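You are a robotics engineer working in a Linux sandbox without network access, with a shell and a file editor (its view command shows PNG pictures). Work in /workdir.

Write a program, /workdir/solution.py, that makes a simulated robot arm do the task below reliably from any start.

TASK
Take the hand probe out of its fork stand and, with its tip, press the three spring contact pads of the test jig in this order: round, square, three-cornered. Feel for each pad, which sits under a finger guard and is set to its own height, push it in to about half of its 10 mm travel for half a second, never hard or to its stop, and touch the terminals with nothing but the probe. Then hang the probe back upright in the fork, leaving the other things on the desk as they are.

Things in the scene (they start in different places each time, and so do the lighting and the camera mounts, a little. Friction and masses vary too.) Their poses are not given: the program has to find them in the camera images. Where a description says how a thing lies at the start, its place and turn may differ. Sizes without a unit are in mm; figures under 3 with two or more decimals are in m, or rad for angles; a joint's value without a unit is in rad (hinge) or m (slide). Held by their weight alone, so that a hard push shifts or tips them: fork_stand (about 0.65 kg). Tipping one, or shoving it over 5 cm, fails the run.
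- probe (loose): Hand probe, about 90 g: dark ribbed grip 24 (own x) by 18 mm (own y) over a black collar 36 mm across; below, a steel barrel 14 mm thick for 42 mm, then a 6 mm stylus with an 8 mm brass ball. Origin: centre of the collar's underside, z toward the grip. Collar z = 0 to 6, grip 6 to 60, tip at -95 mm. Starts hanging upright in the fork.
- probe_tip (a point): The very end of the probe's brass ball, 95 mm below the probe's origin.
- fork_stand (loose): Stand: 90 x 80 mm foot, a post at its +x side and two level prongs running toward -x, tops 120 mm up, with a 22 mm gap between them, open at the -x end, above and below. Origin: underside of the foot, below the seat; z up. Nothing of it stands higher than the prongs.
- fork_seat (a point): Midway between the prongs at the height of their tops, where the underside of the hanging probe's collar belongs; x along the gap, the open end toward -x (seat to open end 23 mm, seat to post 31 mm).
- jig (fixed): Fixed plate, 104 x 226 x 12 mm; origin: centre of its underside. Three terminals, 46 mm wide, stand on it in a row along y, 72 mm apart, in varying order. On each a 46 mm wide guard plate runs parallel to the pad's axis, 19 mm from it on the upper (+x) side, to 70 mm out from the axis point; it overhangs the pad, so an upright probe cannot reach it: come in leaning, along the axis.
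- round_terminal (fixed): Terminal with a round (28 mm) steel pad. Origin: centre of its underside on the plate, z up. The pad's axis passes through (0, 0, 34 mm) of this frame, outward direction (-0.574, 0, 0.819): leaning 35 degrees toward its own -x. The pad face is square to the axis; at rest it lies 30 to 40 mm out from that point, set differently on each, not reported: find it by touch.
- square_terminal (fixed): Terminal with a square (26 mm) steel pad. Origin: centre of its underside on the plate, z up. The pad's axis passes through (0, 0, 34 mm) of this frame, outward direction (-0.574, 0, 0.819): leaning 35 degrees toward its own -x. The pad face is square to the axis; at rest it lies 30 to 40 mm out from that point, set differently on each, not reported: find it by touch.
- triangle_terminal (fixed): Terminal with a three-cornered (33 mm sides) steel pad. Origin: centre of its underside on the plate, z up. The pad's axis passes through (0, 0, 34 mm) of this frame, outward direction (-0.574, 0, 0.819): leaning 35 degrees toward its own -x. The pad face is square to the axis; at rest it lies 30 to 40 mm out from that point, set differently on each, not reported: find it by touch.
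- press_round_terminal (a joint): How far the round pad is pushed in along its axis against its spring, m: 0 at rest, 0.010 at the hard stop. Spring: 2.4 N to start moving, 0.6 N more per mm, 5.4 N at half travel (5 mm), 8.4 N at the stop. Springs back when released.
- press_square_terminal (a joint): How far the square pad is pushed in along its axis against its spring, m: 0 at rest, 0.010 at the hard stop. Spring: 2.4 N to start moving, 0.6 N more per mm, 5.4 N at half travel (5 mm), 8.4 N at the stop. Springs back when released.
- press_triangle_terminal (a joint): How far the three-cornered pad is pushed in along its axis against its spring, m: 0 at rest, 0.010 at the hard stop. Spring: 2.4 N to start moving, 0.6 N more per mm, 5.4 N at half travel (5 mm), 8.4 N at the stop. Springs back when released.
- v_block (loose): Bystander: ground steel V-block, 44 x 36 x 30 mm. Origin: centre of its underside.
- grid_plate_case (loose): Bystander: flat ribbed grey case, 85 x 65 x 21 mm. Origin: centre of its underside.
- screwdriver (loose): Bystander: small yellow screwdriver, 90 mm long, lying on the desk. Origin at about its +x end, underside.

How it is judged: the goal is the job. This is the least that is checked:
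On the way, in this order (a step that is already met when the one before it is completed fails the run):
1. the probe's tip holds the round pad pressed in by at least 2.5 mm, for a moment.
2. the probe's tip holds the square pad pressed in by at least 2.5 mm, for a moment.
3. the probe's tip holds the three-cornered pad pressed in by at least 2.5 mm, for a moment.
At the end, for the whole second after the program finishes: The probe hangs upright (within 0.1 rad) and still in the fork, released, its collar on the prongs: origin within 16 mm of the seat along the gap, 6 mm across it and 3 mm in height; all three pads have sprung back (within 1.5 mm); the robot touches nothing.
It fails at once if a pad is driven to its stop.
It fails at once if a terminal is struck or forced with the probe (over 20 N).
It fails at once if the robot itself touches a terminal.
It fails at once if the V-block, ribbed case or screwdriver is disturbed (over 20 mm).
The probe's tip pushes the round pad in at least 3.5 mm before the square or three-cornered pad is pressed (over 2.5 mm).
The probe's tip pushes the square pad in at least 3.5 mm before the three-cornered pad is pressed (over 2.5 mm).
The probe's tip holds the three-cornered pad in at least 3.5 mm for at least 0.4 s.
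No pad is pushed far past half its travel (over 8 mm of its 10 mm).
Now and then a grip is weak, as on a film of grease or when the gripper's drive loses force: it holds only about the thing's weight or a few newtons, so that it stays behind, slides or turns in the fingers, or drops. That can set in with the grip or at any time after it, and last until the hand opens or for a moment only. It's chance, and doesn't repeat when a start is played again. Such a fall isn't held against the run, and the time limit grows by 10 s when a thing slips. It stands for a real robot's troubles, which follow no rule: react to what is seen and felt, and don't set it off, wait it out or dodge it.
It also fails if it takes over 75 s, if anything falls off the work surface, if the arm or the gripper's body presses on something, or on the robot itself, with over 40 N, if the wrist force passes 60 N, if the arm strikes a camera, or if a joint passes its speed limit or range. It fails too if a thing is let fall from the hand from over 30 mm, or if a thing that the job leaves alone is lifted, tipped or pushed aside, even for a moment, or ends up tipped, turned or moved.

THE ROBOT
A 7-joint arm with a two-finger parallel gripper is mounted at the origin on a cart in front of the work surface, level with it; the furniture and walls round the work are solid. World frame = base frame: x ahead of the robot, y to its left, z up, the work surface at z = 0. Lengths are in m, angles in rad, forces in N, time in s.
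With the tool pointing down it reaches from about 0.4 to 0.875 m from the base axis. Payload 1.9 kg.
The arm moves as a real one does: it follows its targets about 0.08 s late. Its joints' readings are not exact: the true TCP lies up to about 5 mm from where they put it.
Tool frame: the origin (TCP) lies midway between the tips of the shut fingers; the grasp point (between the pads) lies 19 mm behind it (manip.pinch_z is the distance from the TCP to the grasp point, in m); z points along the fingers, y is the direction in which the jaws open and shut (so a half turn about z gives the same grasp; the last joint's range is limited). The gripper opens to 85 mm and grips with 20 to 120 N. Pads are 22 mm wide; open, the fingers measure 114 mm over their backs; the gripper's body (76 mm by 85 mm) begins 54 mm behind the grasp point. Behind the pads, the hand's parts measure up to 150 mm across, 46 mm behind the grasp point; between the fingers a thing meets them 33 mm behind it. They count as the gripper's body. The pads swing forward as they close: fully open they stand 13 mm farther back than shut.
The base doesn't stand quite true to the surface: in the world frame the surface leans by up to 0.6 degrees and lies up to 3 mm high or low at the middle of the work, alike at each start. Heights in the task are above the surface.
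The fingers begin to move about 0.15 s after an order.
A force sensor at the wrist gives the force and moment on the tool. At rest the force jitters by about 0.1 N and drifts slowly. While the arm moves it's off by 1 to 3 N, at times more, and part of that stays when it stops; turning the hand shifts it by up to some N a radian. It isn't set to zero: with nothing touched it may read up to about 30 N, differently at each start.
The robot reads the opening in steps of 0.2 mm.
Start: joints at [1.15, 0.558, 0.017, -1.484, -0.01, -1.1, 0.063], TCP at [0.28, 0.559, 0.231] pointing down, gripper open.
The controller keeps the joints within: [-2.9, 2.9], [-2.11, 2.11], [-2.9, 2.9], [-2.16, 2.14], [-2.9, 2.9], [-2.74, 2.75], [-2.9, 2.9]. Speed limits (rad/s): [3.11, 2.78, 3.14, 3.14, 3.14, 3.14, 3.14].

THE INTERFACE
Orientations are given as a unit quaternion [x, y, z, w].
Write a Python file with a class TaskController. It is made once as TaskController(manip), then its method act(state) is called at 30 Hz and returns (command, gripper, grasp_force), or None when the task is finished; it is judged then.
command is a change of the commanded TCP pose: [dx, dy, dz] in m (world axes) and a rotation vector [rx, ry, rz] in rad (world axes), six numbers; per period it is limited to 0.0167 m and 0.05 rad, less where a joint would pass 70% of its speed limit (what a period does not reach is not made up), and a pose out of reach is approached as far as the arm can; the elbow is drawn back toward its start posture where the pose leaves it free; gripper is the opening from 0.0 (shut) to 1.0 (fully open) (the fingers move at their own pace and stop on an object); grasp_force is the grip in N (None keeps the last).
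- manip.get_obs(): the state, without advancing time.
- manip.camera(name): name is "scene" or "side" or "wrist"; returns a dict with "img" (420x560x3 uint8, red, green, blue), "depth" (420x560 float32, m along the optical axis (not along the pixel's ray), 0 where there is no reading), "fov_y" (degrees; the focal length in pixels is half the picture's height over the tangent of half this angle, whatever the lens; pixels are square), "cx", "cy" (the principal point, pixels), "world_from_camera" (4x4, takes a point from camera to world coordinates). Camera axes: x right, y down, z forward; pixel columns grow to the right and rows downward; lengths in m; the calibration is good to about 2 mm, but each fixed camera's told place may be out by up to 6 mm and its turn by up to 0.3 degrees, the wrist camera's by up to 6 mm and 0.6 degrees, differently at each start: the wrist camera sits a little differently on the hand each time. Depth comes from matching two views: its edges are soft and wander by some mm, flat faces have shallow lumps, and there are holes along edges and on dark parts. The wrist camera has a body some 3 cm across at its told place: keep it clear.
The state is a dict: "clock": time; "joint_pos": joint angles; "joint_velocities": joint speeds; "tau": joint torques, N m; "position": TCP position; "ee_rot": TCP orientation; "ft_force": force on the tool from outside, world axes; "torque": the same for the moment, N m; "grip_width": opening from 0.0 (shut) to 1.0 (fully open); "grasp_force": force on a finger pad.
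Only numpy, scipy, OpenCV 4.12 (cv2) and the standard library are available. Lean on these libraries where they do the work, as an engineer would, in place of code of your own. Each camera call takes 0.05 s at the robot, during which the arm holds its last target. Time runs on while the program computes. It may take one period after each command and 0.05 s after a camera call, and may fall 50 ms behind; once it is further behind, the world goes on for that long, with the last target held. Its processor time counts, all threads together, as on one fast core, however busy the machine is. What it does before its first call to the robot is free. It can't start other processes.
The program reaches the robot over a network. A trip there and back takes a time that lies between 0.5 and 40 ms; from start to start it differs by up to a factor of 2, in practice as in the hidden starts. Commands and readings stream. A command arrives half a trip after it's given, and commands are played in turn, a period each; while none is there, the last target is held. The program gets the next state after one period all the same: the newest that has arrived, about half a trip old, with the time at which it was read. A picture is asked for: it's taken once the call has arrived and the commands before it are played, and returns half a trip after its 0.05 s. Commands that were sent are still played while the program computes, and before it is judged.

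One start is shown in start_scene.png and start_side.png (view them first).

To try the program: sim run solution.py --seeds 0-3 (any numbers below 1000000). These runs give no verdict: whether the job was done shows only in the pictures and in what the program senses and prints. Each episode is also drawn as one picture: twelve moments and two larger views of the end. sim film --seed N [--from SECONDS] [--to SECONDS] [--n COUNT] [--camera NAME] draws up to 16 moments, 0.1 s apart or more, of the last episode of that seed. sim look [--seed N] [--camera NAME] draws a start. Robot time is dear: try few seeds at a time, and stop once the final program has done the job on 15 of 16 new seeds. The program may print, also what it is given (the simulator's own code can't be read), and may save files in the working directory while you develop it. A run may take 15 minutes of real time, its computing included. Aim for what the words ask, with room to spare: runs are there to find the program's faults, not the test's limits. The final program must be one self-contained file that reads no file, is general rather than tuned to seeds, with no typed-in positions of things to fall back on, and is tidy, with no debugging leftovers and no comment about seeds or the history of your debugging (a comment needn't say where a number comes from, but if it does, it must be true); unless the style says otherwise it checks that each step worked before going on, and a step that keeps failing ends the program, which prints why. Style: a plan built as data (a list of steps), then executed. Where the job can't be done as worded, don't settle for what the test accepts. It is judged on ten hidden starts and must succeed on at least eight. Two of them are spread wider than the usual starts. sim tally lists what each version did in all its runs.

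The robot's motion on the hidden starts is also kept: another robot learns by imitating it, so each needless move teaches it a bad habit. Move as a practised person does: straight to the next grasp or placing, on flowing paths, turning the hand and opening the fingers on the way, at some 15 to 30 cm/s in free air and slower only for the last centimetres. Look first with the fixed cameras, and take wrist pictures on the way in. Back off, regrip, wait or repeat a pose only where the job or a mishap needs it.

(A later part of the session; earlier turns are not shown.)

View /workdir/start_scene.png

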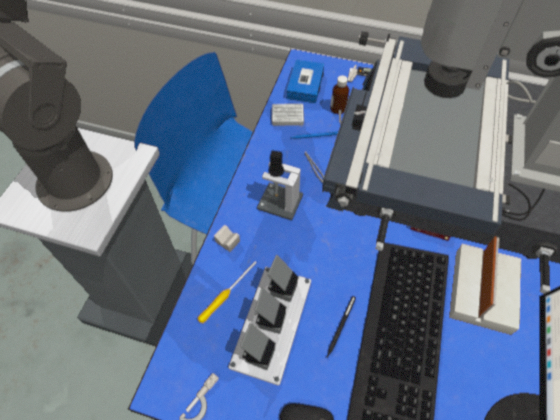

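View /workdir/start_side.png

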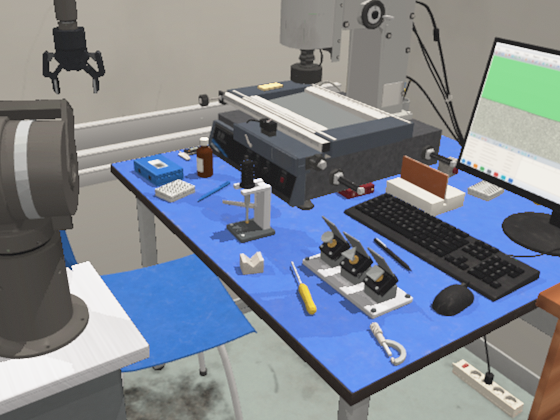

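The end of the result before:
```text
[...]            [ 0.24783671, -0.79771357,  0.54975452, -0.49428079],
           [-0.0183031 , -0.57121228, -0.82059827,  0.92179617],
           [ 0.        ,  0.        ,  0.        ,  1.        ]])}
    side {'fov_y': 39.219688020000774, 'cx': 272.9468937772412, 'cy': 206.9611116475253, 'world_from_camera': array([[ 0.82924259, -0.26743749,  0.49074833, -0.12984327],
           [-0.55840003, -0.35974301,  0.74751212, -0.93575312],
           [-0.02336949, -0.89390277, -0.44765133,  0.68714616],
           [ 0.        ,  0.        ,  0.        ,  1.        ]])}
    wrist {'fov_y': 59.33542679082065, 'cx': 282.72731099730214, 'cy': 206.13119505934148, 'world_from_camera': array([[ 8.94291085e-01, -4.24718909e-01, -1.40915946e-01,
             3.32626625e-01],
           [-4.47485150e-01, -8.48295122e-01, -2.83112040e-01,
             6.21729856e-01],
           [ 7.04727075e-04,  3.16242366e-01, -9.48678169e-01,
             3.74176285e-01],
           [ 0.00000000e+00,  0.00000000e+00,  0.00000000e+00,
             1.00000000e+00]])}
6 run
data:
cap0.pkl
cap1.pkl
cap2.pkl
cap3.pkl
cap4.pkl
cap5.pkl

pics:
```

```bash
cd /workdir; cat > u.py <<'E'
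import pickle, numpy as np, cv2
np.set_printoptions(precision=4,suppress=True,linewidth=160)
def load(n): return pickle.load(open(f'/workdir/data/{n}.pkl','rb'))
def cloud(c):
    h,w=c['depth'].shape; f=h/2/np.tan(np.radians(c['fov_y'])/2)
    v,u=np.mgrid[:h,:w]; z=c['depth']
    P=np.stack([(u-c['cx'])/f*z,(v-c['cy'])/f*z,z],-1)
    T=c['world_from_camera']; return P@T[:3,:3].T+T[:3,3]
def proj(c,P):
    h,w=c['depth'].shape; f=h/2/np.tan(np.radians(c['fov_y'])/2)
    T=c['world_from_camera']; Q=(np.asarray(P)-T[:3,3])@T[:3,:3]
    return np.stack([Q[...,0]/Q[...,2]*f+c['cx'],Q[...,1]/Q[...,2]*f+c['cy']],-1)
def hcol(c,lo=-.01,hi=.19):
    z=cloud(c)[...,2]; im=cv2.applyColorMap(np.clip((z-lo)/(hi-lo)*255,0,255).astype('u1'),cv2.COLORMAP_TURBO); im[c['depth']==0]=0; return im
E
python3 -c "
from u import *
r=[]
for n in range(6):
    d=load(f'cap{n}'); r.append(np.hstack([d[k]['img'][...,::-1] for k in('scene','side')]))
cv2.imwrite('a.png',np.vstack([np.hstack(r[i:i+2]) for i in (0,2,4)]))
d=load('cap1')
r=[]
for k,(x,y) in (('scene',(180,130)),('side',(190,130))):
    c=d[k]; r.append(np.hstack([cv2.resize(i[y:y+260,x:x+240],None,fx=3,fy=3,interpolation=cv2.INTER_CUBIC) for i in (c['img'][...,::-1],hcol(c))]))
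cv2.imwrite('b.png',np.vstack(r))
cv2.imwrite('c.png',d['wrist']['img'][...,::-1])
"
```

View /workdir/a.png

View /workdir/b.png

View /workdir/c.png

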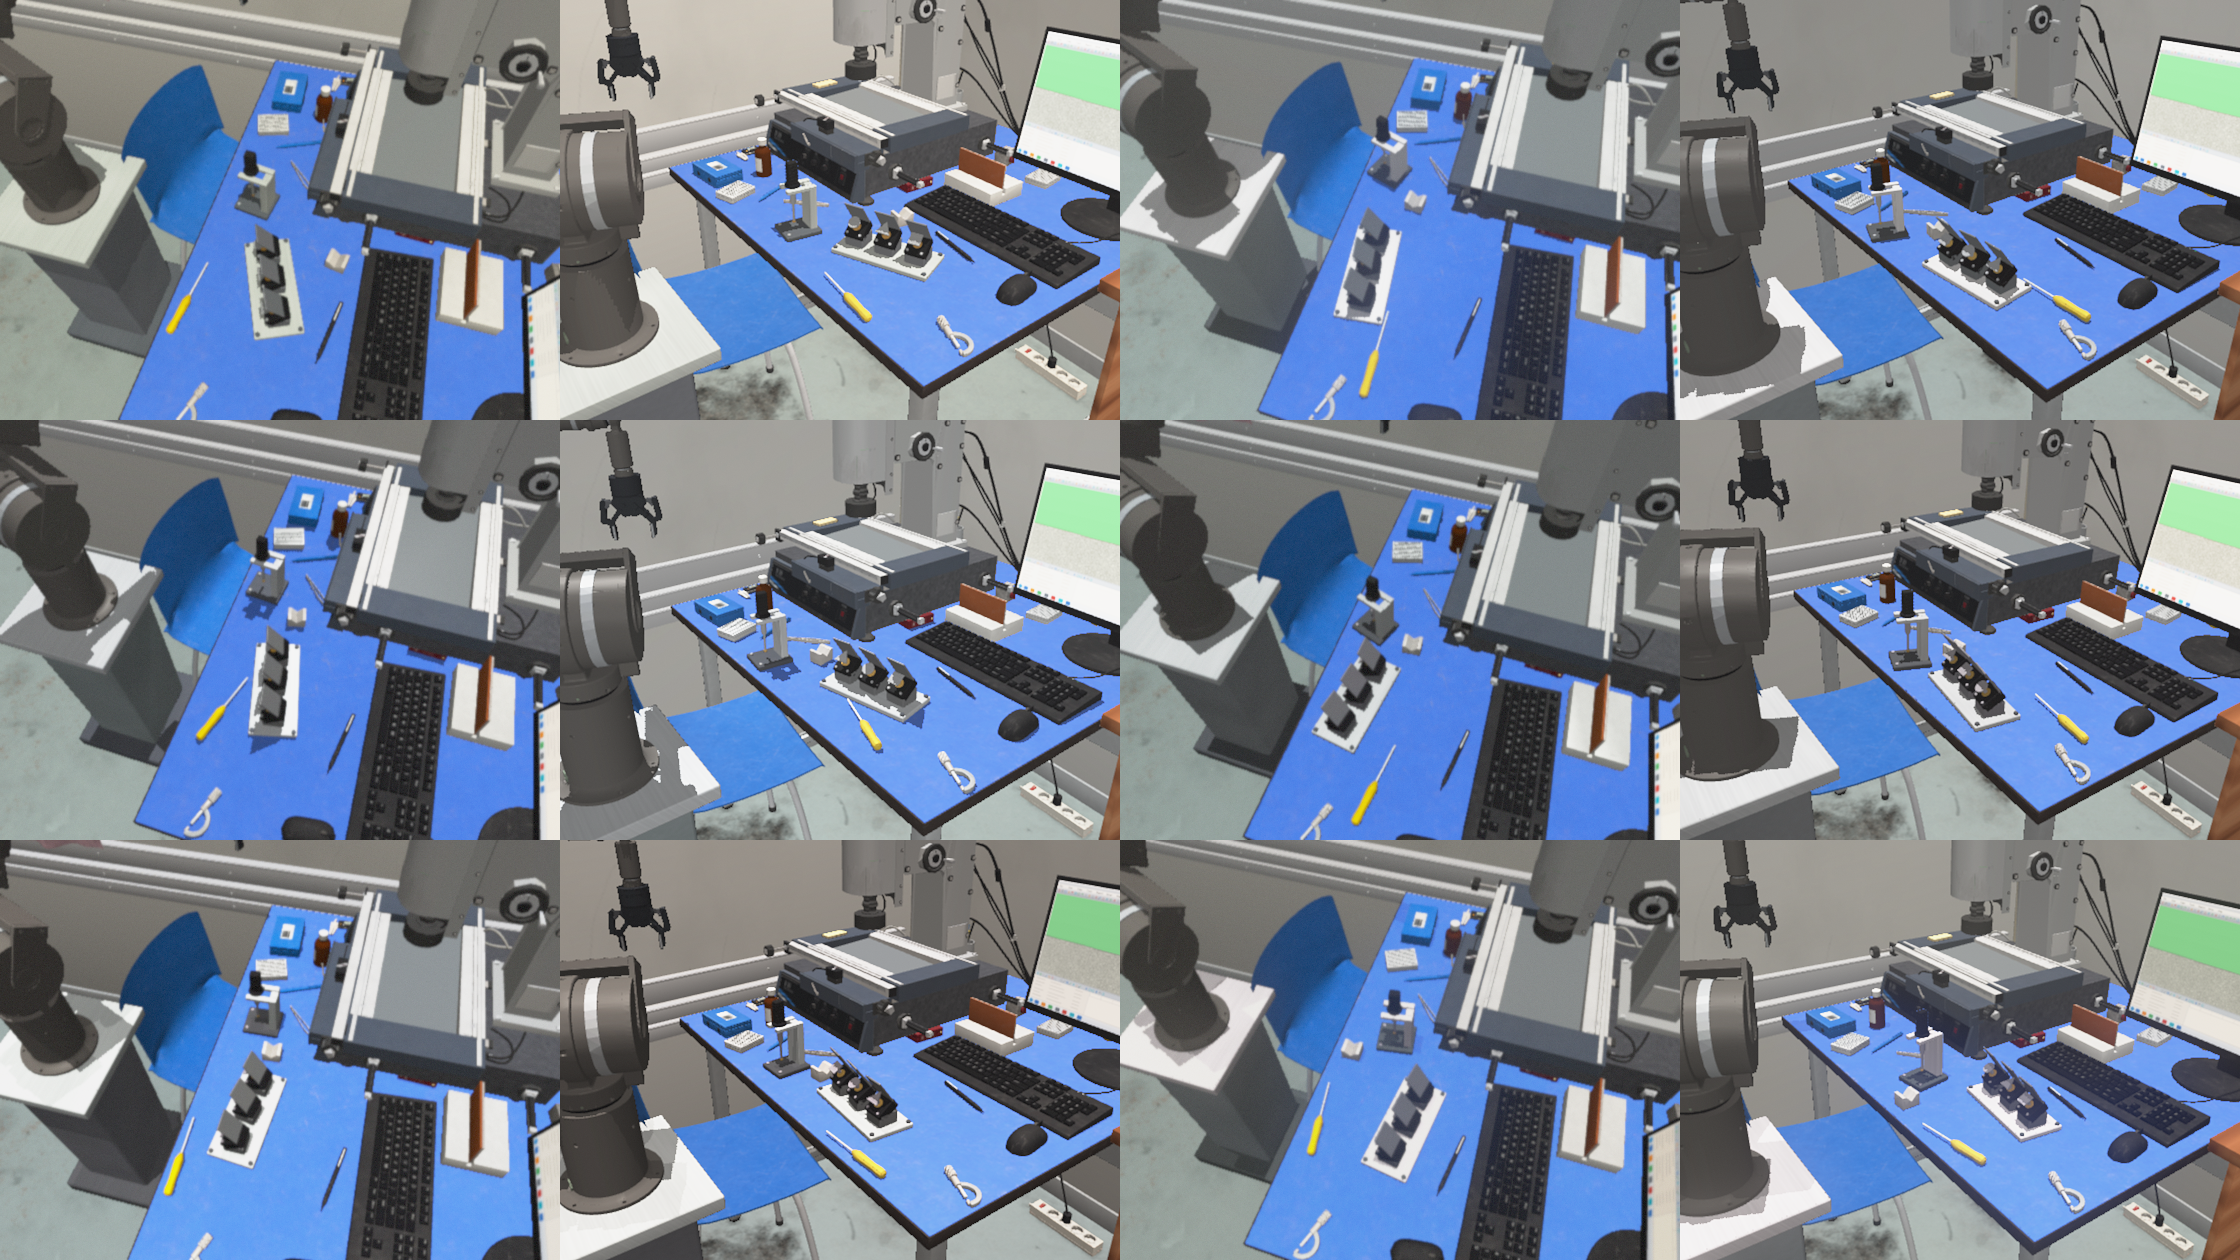

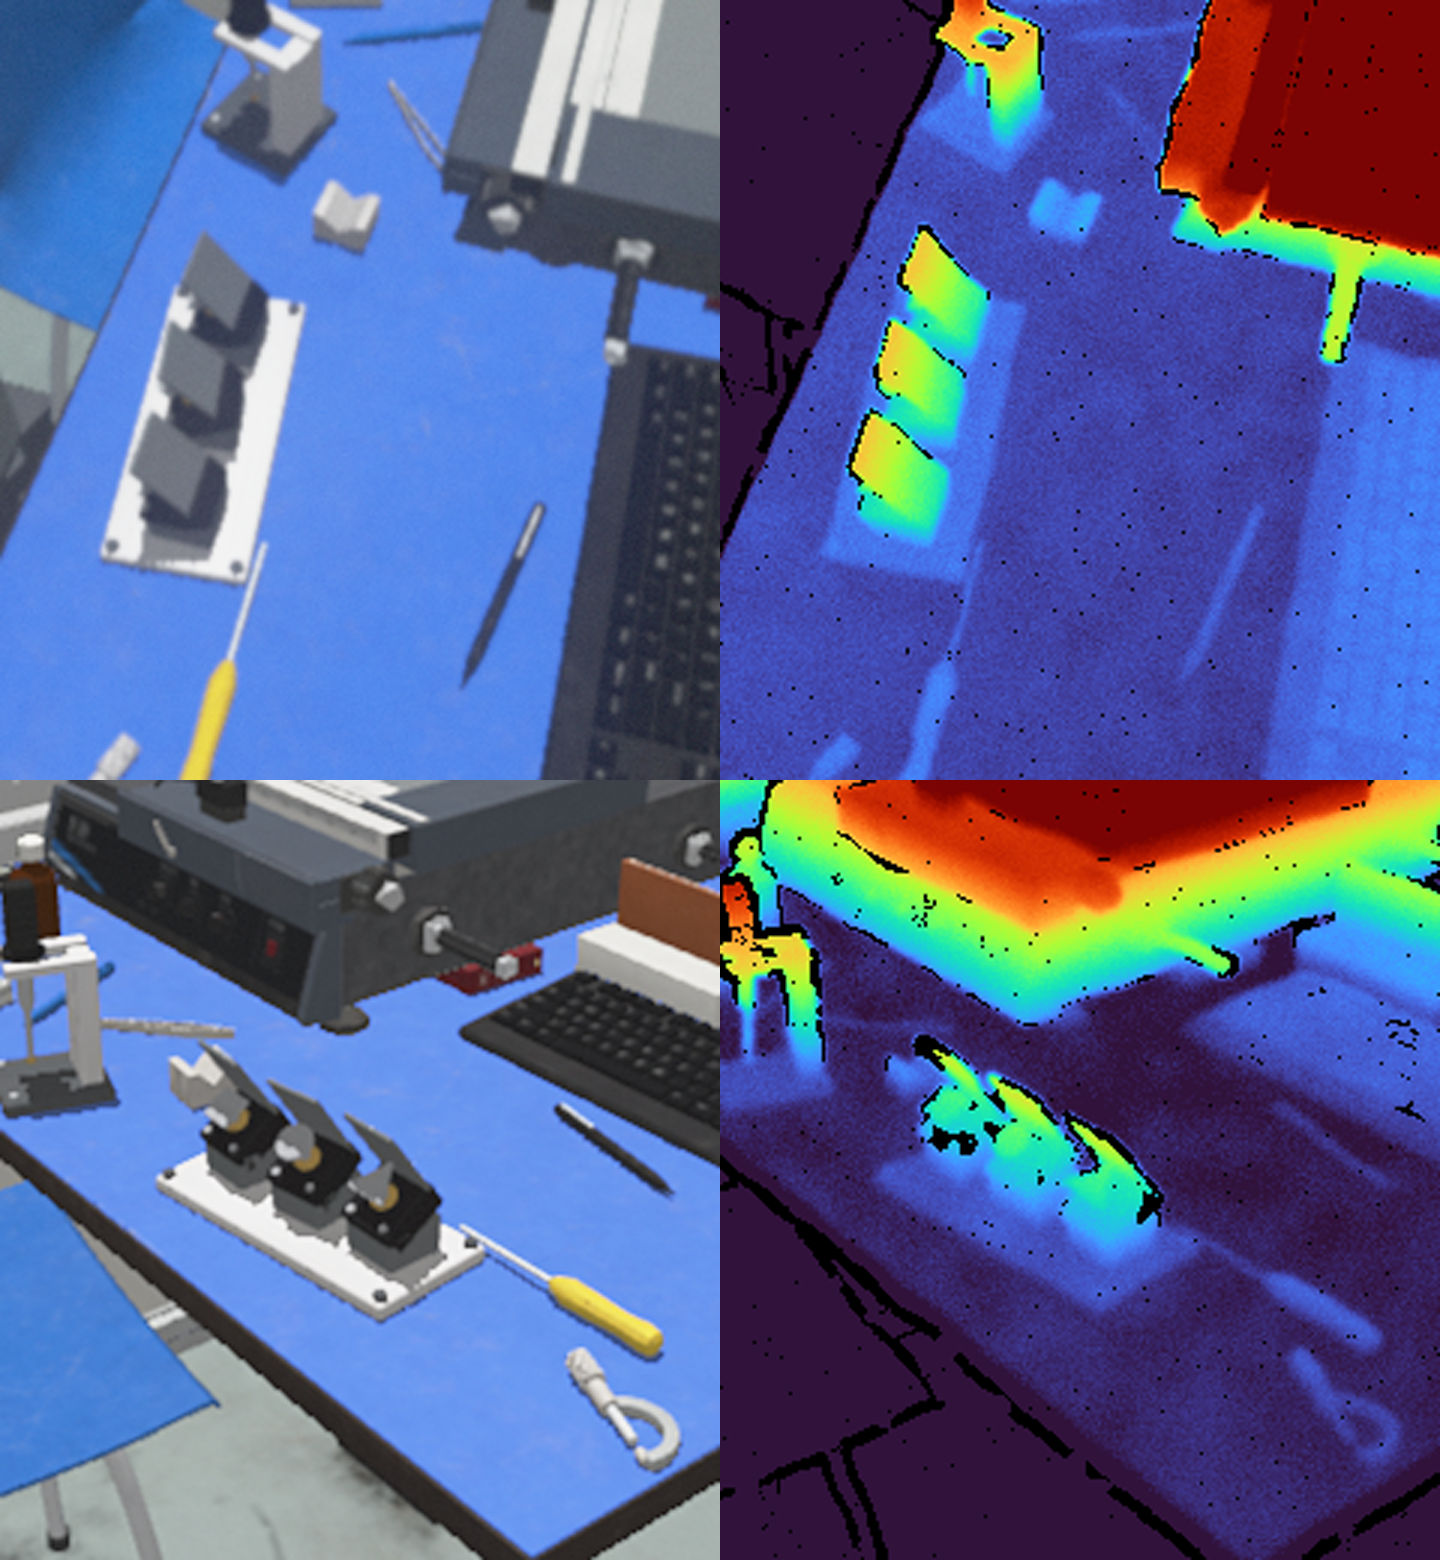

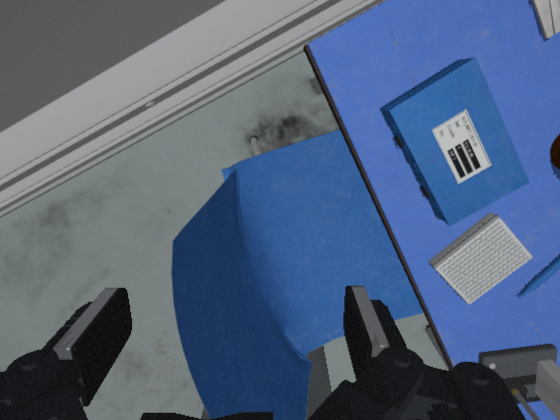

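```bash
cd /workdir; cat > t1.py <<'E'
from u import *
from scipy.spatial.transform import Rotation as R
r=[]
for n in range(6):
    d=load(f'cap{n}'); row=[]
    for k in('scene','side'):
        c=d[k];P=cloud(c).reshape(-1,3); ok=(c['depth'].ravel()>0)&(P[:,0]>.35)&(P[:,0]<.85)&(abs(P[:,1])<.55)&(P[:,2]>-.03)&(P[:,2]<.25)
        P=P[ok]; Q=P[abs(P[:,2])<.02]
        for t in (.01,.005,.003,.003):
            A=np.c_[Q[:,:2]-[.55,0],np.ones(len(Q))]; w=np.linalg.lstsq(A,Q[:,2],rcond=None)[0]; e=P[:,2]-np.c_[P[:,:2]-[.55,0],np.ones(len(P))]@w; Q=P[abs(e)<t]
        print(n,k,w,e[abs(e)<.003].std())
        H=np.full((550,250),-1.); i=((.55-P[:,1])/.002).astype(int); j=((P[:,0]-.35)/.002).astype(int)
        np.maximum.at(H,(i,j),e)
        im=cv2.applyColorMap(np.clip((H+.01)/.2*255,0,255).astype('u1'),cv2.COLORMAP_TURBO); im[H==-1]=0; row.append(im)
    r.append(np.hstack(row))
cv2.imwrite('a.png',np.vstack([np.hstack(r[:3]),np.hstack(r[3:])]))
st=d['st'];Rt=R.from_quat(st['ee_rot']).as_matrix();T=d['wrist']['world_from_camera']
print(Rt.T@(T[:3,3]-st['position']),Rt.T@T[:3,:3])
r=[]
for n in range(6):
    c=load(f'cap{n}')['wrist']; z=c['depth']; im=cv2.applyColorMap(np.clip((z-.08)/.1*255,0,255).astype('u1'),cv2.COLORMAP_TURBO); im[z==0]=0
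    r.append(np.hstack([c['img'][260:,:,::-1],im[260:]]))
cv2.imwrite('b.png',np.vstack(r))
E
python3 t1.py
```

View /workdir/a.png

View /workdir/b.png

```text
0 scene [ 0.0019 -0.0009 -0.0035] 0.0015144951102967934
0 side [ 0.0053 -0.0017 -0.0032] 0.0015775348424637446
1 scene [-0.0088  0.0007  0.0048] 0.0014649043844532708
1 side [-0.0063  0.     -0.0055] 0.0014911715007974058
2 scene [ 0.0017  0.0017 -0.006 ] 0.0015214737821421264
2 side [-0.0001  0.0025  0.0013] 0.0014892142918778298
3 scene [-0.0016 -0.0064 -0.004 ] 0.0014818201821814954
3 side [-0.0016 -0.0071 -0.0049] 0.0015158076459991043
4 scene [-0.0063 -0.0047 -0.001 ] 0.0014673347744226122
4 side [-0.0039  0.      0.0043] 0.001469486794750262
5 scene [-0.0028 -0.0045  0.0032] 0.001505188396218097
5 side [ 0.0029 -0.0003 -0.0015] 0.0015734908826079334
[ 0.0799  0.0194 -0.1439] [[-0.0002 -0.9492 -0.3147]
 [ 1.     -0.0005  0.0006]
 [-0.0008 -0.3147  0.9492]]
```

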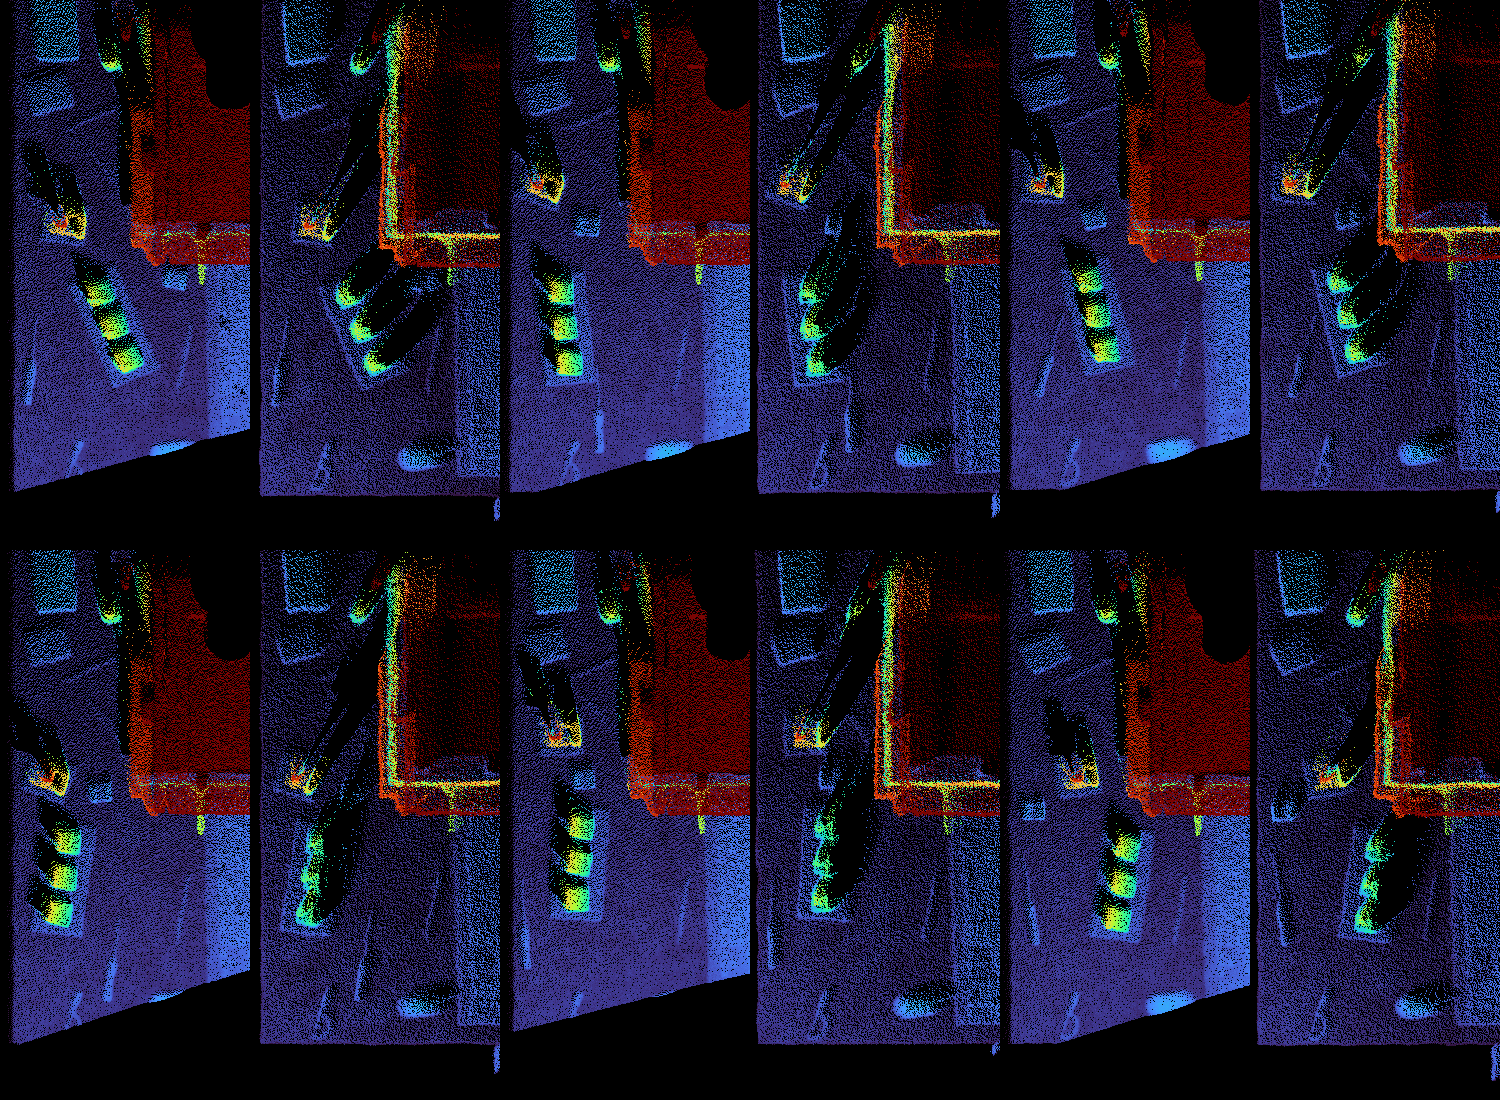

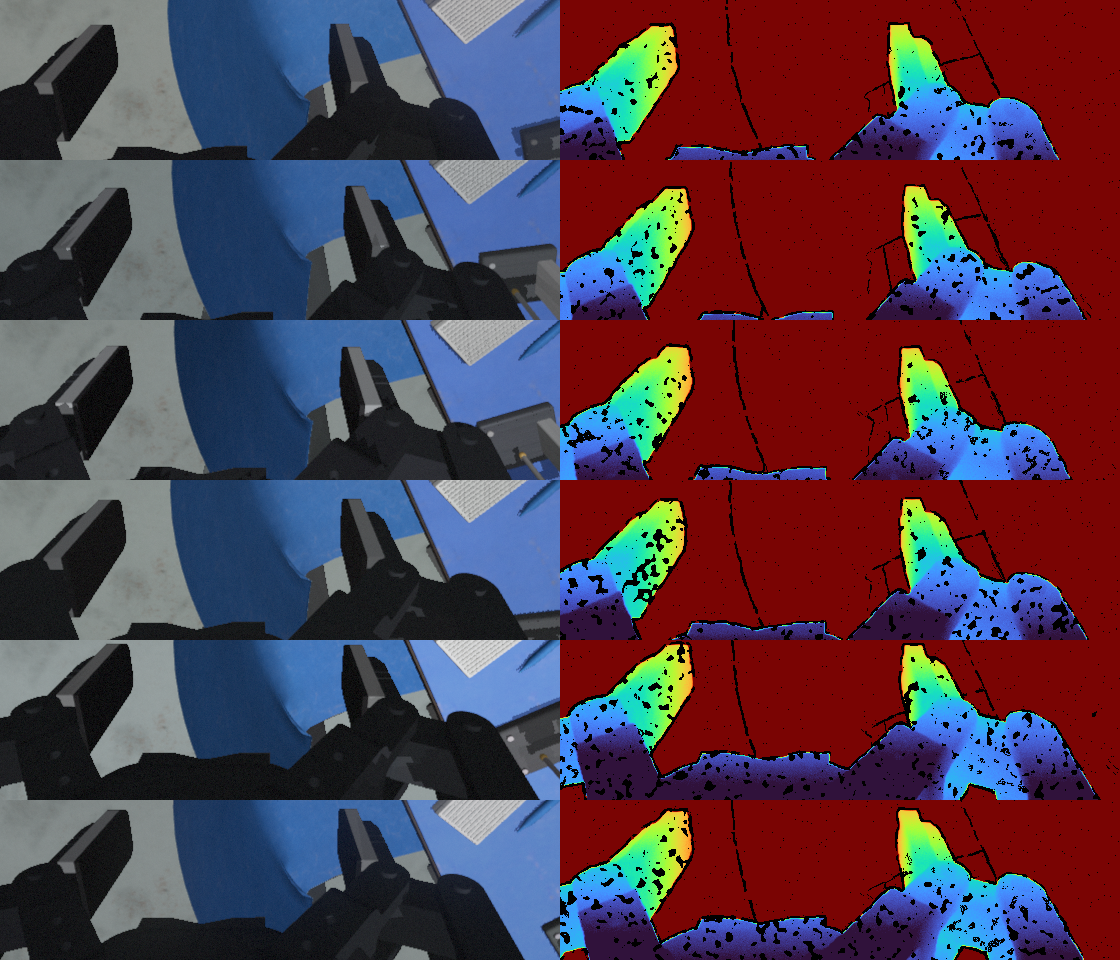

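```bash
cd /workdir; cat > ex.py <<'E'
import pickle, numpy as np, os
from scipy.spatial.transform import Rotation as R
def ori(yaw,tilt=0,roll=0): return R.from_euler('y',tilt)*R.from_euler('x',roll)*R.from_euler('z',yaw)*R.from_euler('x',np.pi)
class TaskController:
    def __init__(s, m):
        s.m=m; s.g=s.run(); s.log=[]; s.pics=[]
    def act(s, st):
        s.st=st; s.log.append(dict(st))
        c=next(s.g,None)
        if c is None: pickle.dump((s.log,s.pics),open('/workdir/data/ex.pkl','wb'))
        else: s.log[-1]['cmd']=(s.p.copy(),s.r.as_quat())
        return c
    def go(s,p,r,T,pic=False):
        p0,r0=s.p.copy(),s.r; rv=(r*r0.inv()).as_rotvec(); n=int(T*30)
        for i in range(1,n+1):
            t=i/n; a=t**3*(10-15*t+6*t*t); q=p0+(np.array(p)-p0)*a; rr=R.from_rotvec(rv*a)*r0
            c=np.r_[q-s.p,(rr*s.r.inv()).as_rotvec()]; s.p,s.r=q,rr
            if pic and i==int(n*.7): s.pics.append((s.m.camera('wrist'),s.st,s.m.get_obs()))
            yield c,1.0,None
        for i in range(12): yield np.zeros(6),1.0,None
        s.pics.append((s.m.camera('wrist'),s.st,s.m.get_obs()))
        print(s.st['clock'],s.st['position']-s.p,s.st['joint_pos'].round(2),s.st['ft_force'])
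    def run(s):
        s.p=s.st['position'].copy(); s.r=R.from_quat(s.st['ee_rot'])
        yield from s.go([.44,.2,.26],ori(np.pi/2),2.2,True)
        yield from s.go([.47,.11,.22],ori(np.pi/2),1.)
        yield from s.go([.47,.11,.24],ori(0),1.7)
        yield from s.go([.47,-.1,.24],ori(0),1.5,True)
        yield from s.go([.47,-.1,.22],ori(0,-.3),1.2)
        yield from s.go([.47,-.1,.22],ori(np.pi/2,-.3,.2),2.2)
        yield from s.go([.44,-.1,.2],ori(np.pi/2,-.6),1.5)
E
sim run ex.py --seeds 0; ls pics; python3 -c "
from u import *
log,pics=load('ex')
r=[p[0]['img'][...,::-1] for p in pics]
cv2.imwrite('a.png',np.vstack([np.hstack(r[i:i+3]) for i in (0,3,6)]))"
```

View /workdir/a.png

```text
seed 0: ran (15.96 s)
  peaks (forces smoothed over 0.04 s; joint_speed as a share of its limit): {'wrist_N': 2.06, 'joint_speed': 0.58}
  printed:
    2.6667 [-0.00046418 -0.00066328  0.00127352] [ 0.56  0.3  -0.08 -1.82  0.03 -1.02 -1.11] [  0.62612311   8.28691138 -13.91427713]
    4.1333 [ 0.00013715 -0.00036763  0.00060452] [ 0.39  0.36 -0.12 -1.86  0.05 -0.92 -1.32] [  0.68347991   7.96866076 -13.69713221]
    6.2917 [0.00035485 0.00117208 0.00061298] [ 0.56  0.39 -0.34 -1.79  0.15 -0.99  0.09] [  9.66732178   2.81579127 -13.68698719]
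    8.3083 [ 0.00113719  0.00047915 -0.0003624 ] [ 0.06  0.37 -0.26 -1.81  0.11 -0.98 -0.32] [ 10.00997938   3.24779128 -13.87868914]
    9.9667 [3.56788707e-04 4.55467713e-05 1.37385156e-03] [ 0.02  0.25 -0.24 -2.06  0.22 -0.55 -0.44] [  9.7696586    3.19320832 -11.58809114]
    12.6333 [2.83492945e-05 2.20758065e-04 7.64877194e-04] [-0.41  0.23  0.09 -2.05  0.43 -0.69 -2.31] [ -0.1111166    8.2468572  -12.85579552]
    14.6 [0.01686409 0.00110894 0.02402057] [ 0.3   0.29 -0.69 -2.15  1.09 -0.4  -2.9 ] [  0.95194773   8.12040626 -15.04954726]
seed 0 drawn, picture: /workdir/pics/film_7_0.png
1 run
film_7_0.png
```

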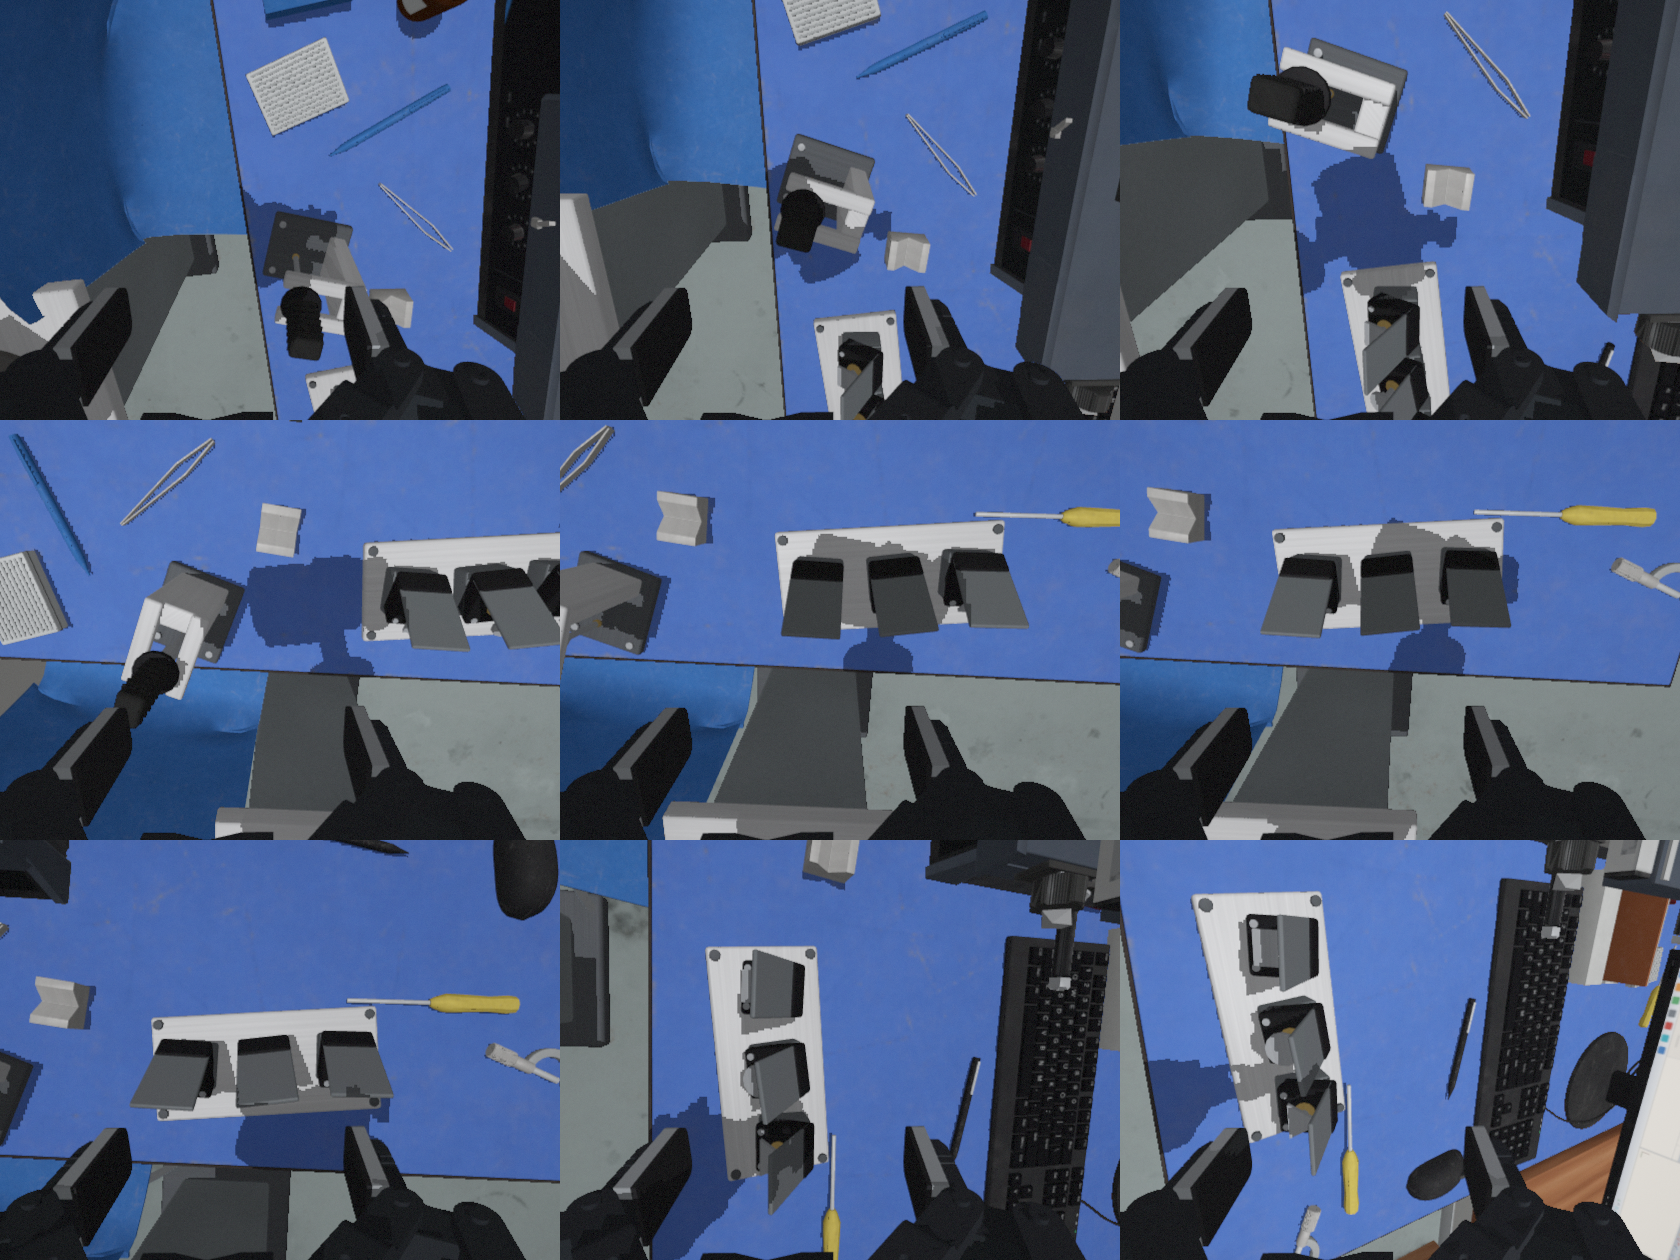

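```bash
cd /workdir; cat > kin.py <<'E'
from u import *
from scipy.spatial.transform import Rotation as R
from scipy.optimize import least_squares
import itertools
log,pics=load('ex')
Q=np.array([l['joint_pos'] for l in log]);P=np.array([l['position'] for l in log]);O=R.from_quat([l['ee_rot'] for l in log])
def chain(Q,sg):
    r=R.identity(len(Q));out=[]
    for i in range(7):
        r=r*R.from_euler('zyzyzyz'[i],sg[i]*Q[:,i]); out.append(r)
    return out
best=[]
for sg in itertools.product([1,-1],repeat=7):
    e=chain(Q[::10],sg)[-1].inv()*O[::10]; best.append(((e*e[0].inv()).magnitude().max(),sg,e[0].as_rotvec()))
best.sort(key=lambda b:b[0]);print(best[:3])
sg=best[0][1];ch=chain(Q,sg)
A=np.concatenate([np.tile(np.eye(3),(len(Q),1,1))]+[c.as_matrix() for c in ch],2)
cols=[2,3,4,6,7,9,10,11,12,13,15,16,17,18,19,23]
w=np.linalg.lstsq(A[:,:,cols].reshape(-1,len(cols)),P.ravel(),rcond=None)[0];W=np.zeros(24);W[cols]=w
print(W.reshape(8,3),abs(A@W-P).max())
for l in log[:30]: print(l['clock'],l['position'],l['cmd'][0],l['ft_force'])
for c,a,b in pics:
    Rt=R.from_quat(b['ee_rot']).as_matrix();T=c['world_from_camera'];Ra=R.from_quat(a['ee_rot']).as_matrix()
    print(a['clock'],b['clock'],Ra.T@(T[:3,3]-a['position']),Rt.T@(T[:3,3]-b['position']))
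E
python3 kin.py
```

View /workdir/pics/film_7_0.png

```text
[(np.float64(6.617027627964e-16), (1, 1, 1, -1, 1, -1, 1), array([-0.    ,  0.    ,  3.1416])), (np.float64(1.1525290781517794), (1, -1, 1, 1, 1, 1, 1), array([0.0052, 0.0002, 3.1416])), (np.float64(1.1736701395590476), (1, 1, 1, 1, -1, -1, -1), array([-3.1201,  0.0024, -0.2685]))]
[[ 0.      0.      0.3014]
 [ 0.      0.045   0.    ]
 [-0.      0.045   0.    ]
 [-0.     -0.0349  0.5098]
 [-0.     -0.0349  0.    ]
 [ 0.     -0.027   0.3957]
 [-0.     -0.027   0.    ]
 [ 0.      0.      0.3224]] 8.326672684688674e-16
0.0 [0.2794 0.5587 0.2304] [0.2794 0.5587 0.2304] [  4.2391   8.2437 -13.8144]
0.0333 [0.2794 0.5587 0.2305] [0.2794 0.5586 0.2304] [  4.5181   8.1612 -13.8682]
0.0667 [0.2794 0.5587 0.2307] [0.2795 0.5584 0.2304] [  4.5114   8.2512 -13.7127]
0.1 [0.2794 0.5588 0.2308] [0.2797 0.558  0.2305] [  4.1426   8.1785 -13.7439]
0.1333 [0.2794 0.5588 0.231 ] [0.28   0.5573 0.2305] [  4.2202   8.0888 -13.6872]
0.1667 [0.2794 0.5588 0.2313] [0.2804 0.5564 0.2306] [  4.3042   8.4407 -13.636 ]
0.2 [0.2794 0.5588 0.2315] [0.281  0.5551 0.2307] [  3.9027   8.6099 -13.8661]
0.2333 [0.2794 0.5589 0.2319] [0.2817 0.5534 0.2309] [  3.792    8.2662 -14.1358]
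0.2667 [0.2795 0.5589 0.2325] [0.2826 0.5514 0.231 ] [  3.9394   8.2324 -14.3537]
0.3 [0.2797 0.5585 0.233 ] [0.2838 0.5489 0.2312] [  3.8313   8.9207 -13.258 ]
0.3333 [0.28   0.5573 0.2331] [0.2851 0.546  0.2315] [  3.5604   9.2243 -13.3403]
0.3667 [0.2807 0.5555 0.233 ] [0.2866 0.5426 0.2317] [  3.4546  10.0215 -12.998 ]
0.4 [0.2815 0.5531 0.2329] [0.2883 0.5388 0.2321] [  2.9293   8.8504 -13.256 ]
0.4333 [0.2825 0.5503 0.2328] [0.2902 0.5344 0.2324] [  3.6771   8.2171 -13.2183]
0.4667 [0.2838 0.547  0.2329] [0.2924 0.5297 0.2328] [  3.9236   8.6717 -13.8367]
0.5 [0.2855 0.5432 0.233 ] [0.2947 0.5244 0.2333] [  3.3311   9.1633 -13.4266]
0.5333 [0.2875 0.539  0.2333] [0.2973 0.5187 0.2337] [  3.3683   9.5113 -15.879 ]
0.5667 [0.2899 0.5343 0.2338] [0.3001 0.5125 0.2342] [  3.7145  10.0903 -15.6662]
0.6 [0.2924 0.5292 0.2342] [0.303  0.5058 0.2348] [  2.4958   8.7729 -13.9372]
0.6333 [0.2952 0.5236 0.2348] [0.3062 0.4988 0.2354] [  2.8627  10.0333 -14.5971]
0.6667 [0.2982 0.5176 0.2354] [0.3096 0.4913 0.236 ] [  3.4031   9.5917 -13.1079]
0.7 [0.3011 0.5113 0.2359] [0.3131 0.4834 0.2366] [  2.3407   8.6662 -13.7022]
0.7333 [0.304  0.5046 0.2365] [0.3168 0.4752 0.2373] [  1.7105   7.7734 -13.8835]
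0.7667 [0.3072 0.4974 0.2372] [0.3206 0.4666 0.238 ] [  0.891    8.1589 -11.9451]
0.8 [0.3106 0.4898 0.2379] [0.3246 0.4577 0.2387] [  2.3843   9.1626 -14.911 ]
0.8333 [0.3142 0.4818 0.2386] [0.3287 0.4486 0.2395] [  1.2604   7.8413 -13.82  ]
0.8667 [0.318  0.4735 0.2394] [0.3329 0.4392 0.2403] [  2.6283   7.8901 -14.7904]
0.9 [0.322  0.4648 0.2402] [0.3372 0.4295 0.2411] [  1.9006   7.6298 -14.3987]
0.9333 [0.326  0.4558 0.241 ] [0.3416 0.4197 0.2419] [  2.6718   8.1342 -15.6644]
0.9667 [0.3302 0.4466 0.2418] [0.3461 0.4098 0.2427] [  1.0273   7.5538 -15.2463]
1.5 1.5667 [ 0.078   0.0204 -0.1435] [ 0.0929  0.0128 -0.1421]
2.6667 2.7333 [ 0.08    0.0194 -0.1433] [ 0.0802  0.0194 -0.1433]
4.1333 4.1917 [ 0.08    0.0194 -0.1433] [ 0.08    0.0195 -0.1434]
6.2917 6.35 [ 0.0801  0.0194 -0.1434] [ 0.0797  0.0194 -0.1428]
7.35 7.4083 [ 0.0797  0.0215 -0.1433] [ 0.0819  0.0076 -0.1433]
8.3083 8.3667 [ 0.08    0.0194 -0.1433] [ 0.0798  0.0193 -0.143 ]
9.9667 10.0333 [ 0.08    0.0194 -0.1433] [ 0.08    0.0194 -0.1433]
12.6333 12.7 [ 0.08    0.0194 -0.1433] [ 0.08    0.0193 -0.1433]
14.6 14.6583 [ 0.08    0.0194 -0.1433] [ 0.08    0.0194 -0.1433]
```

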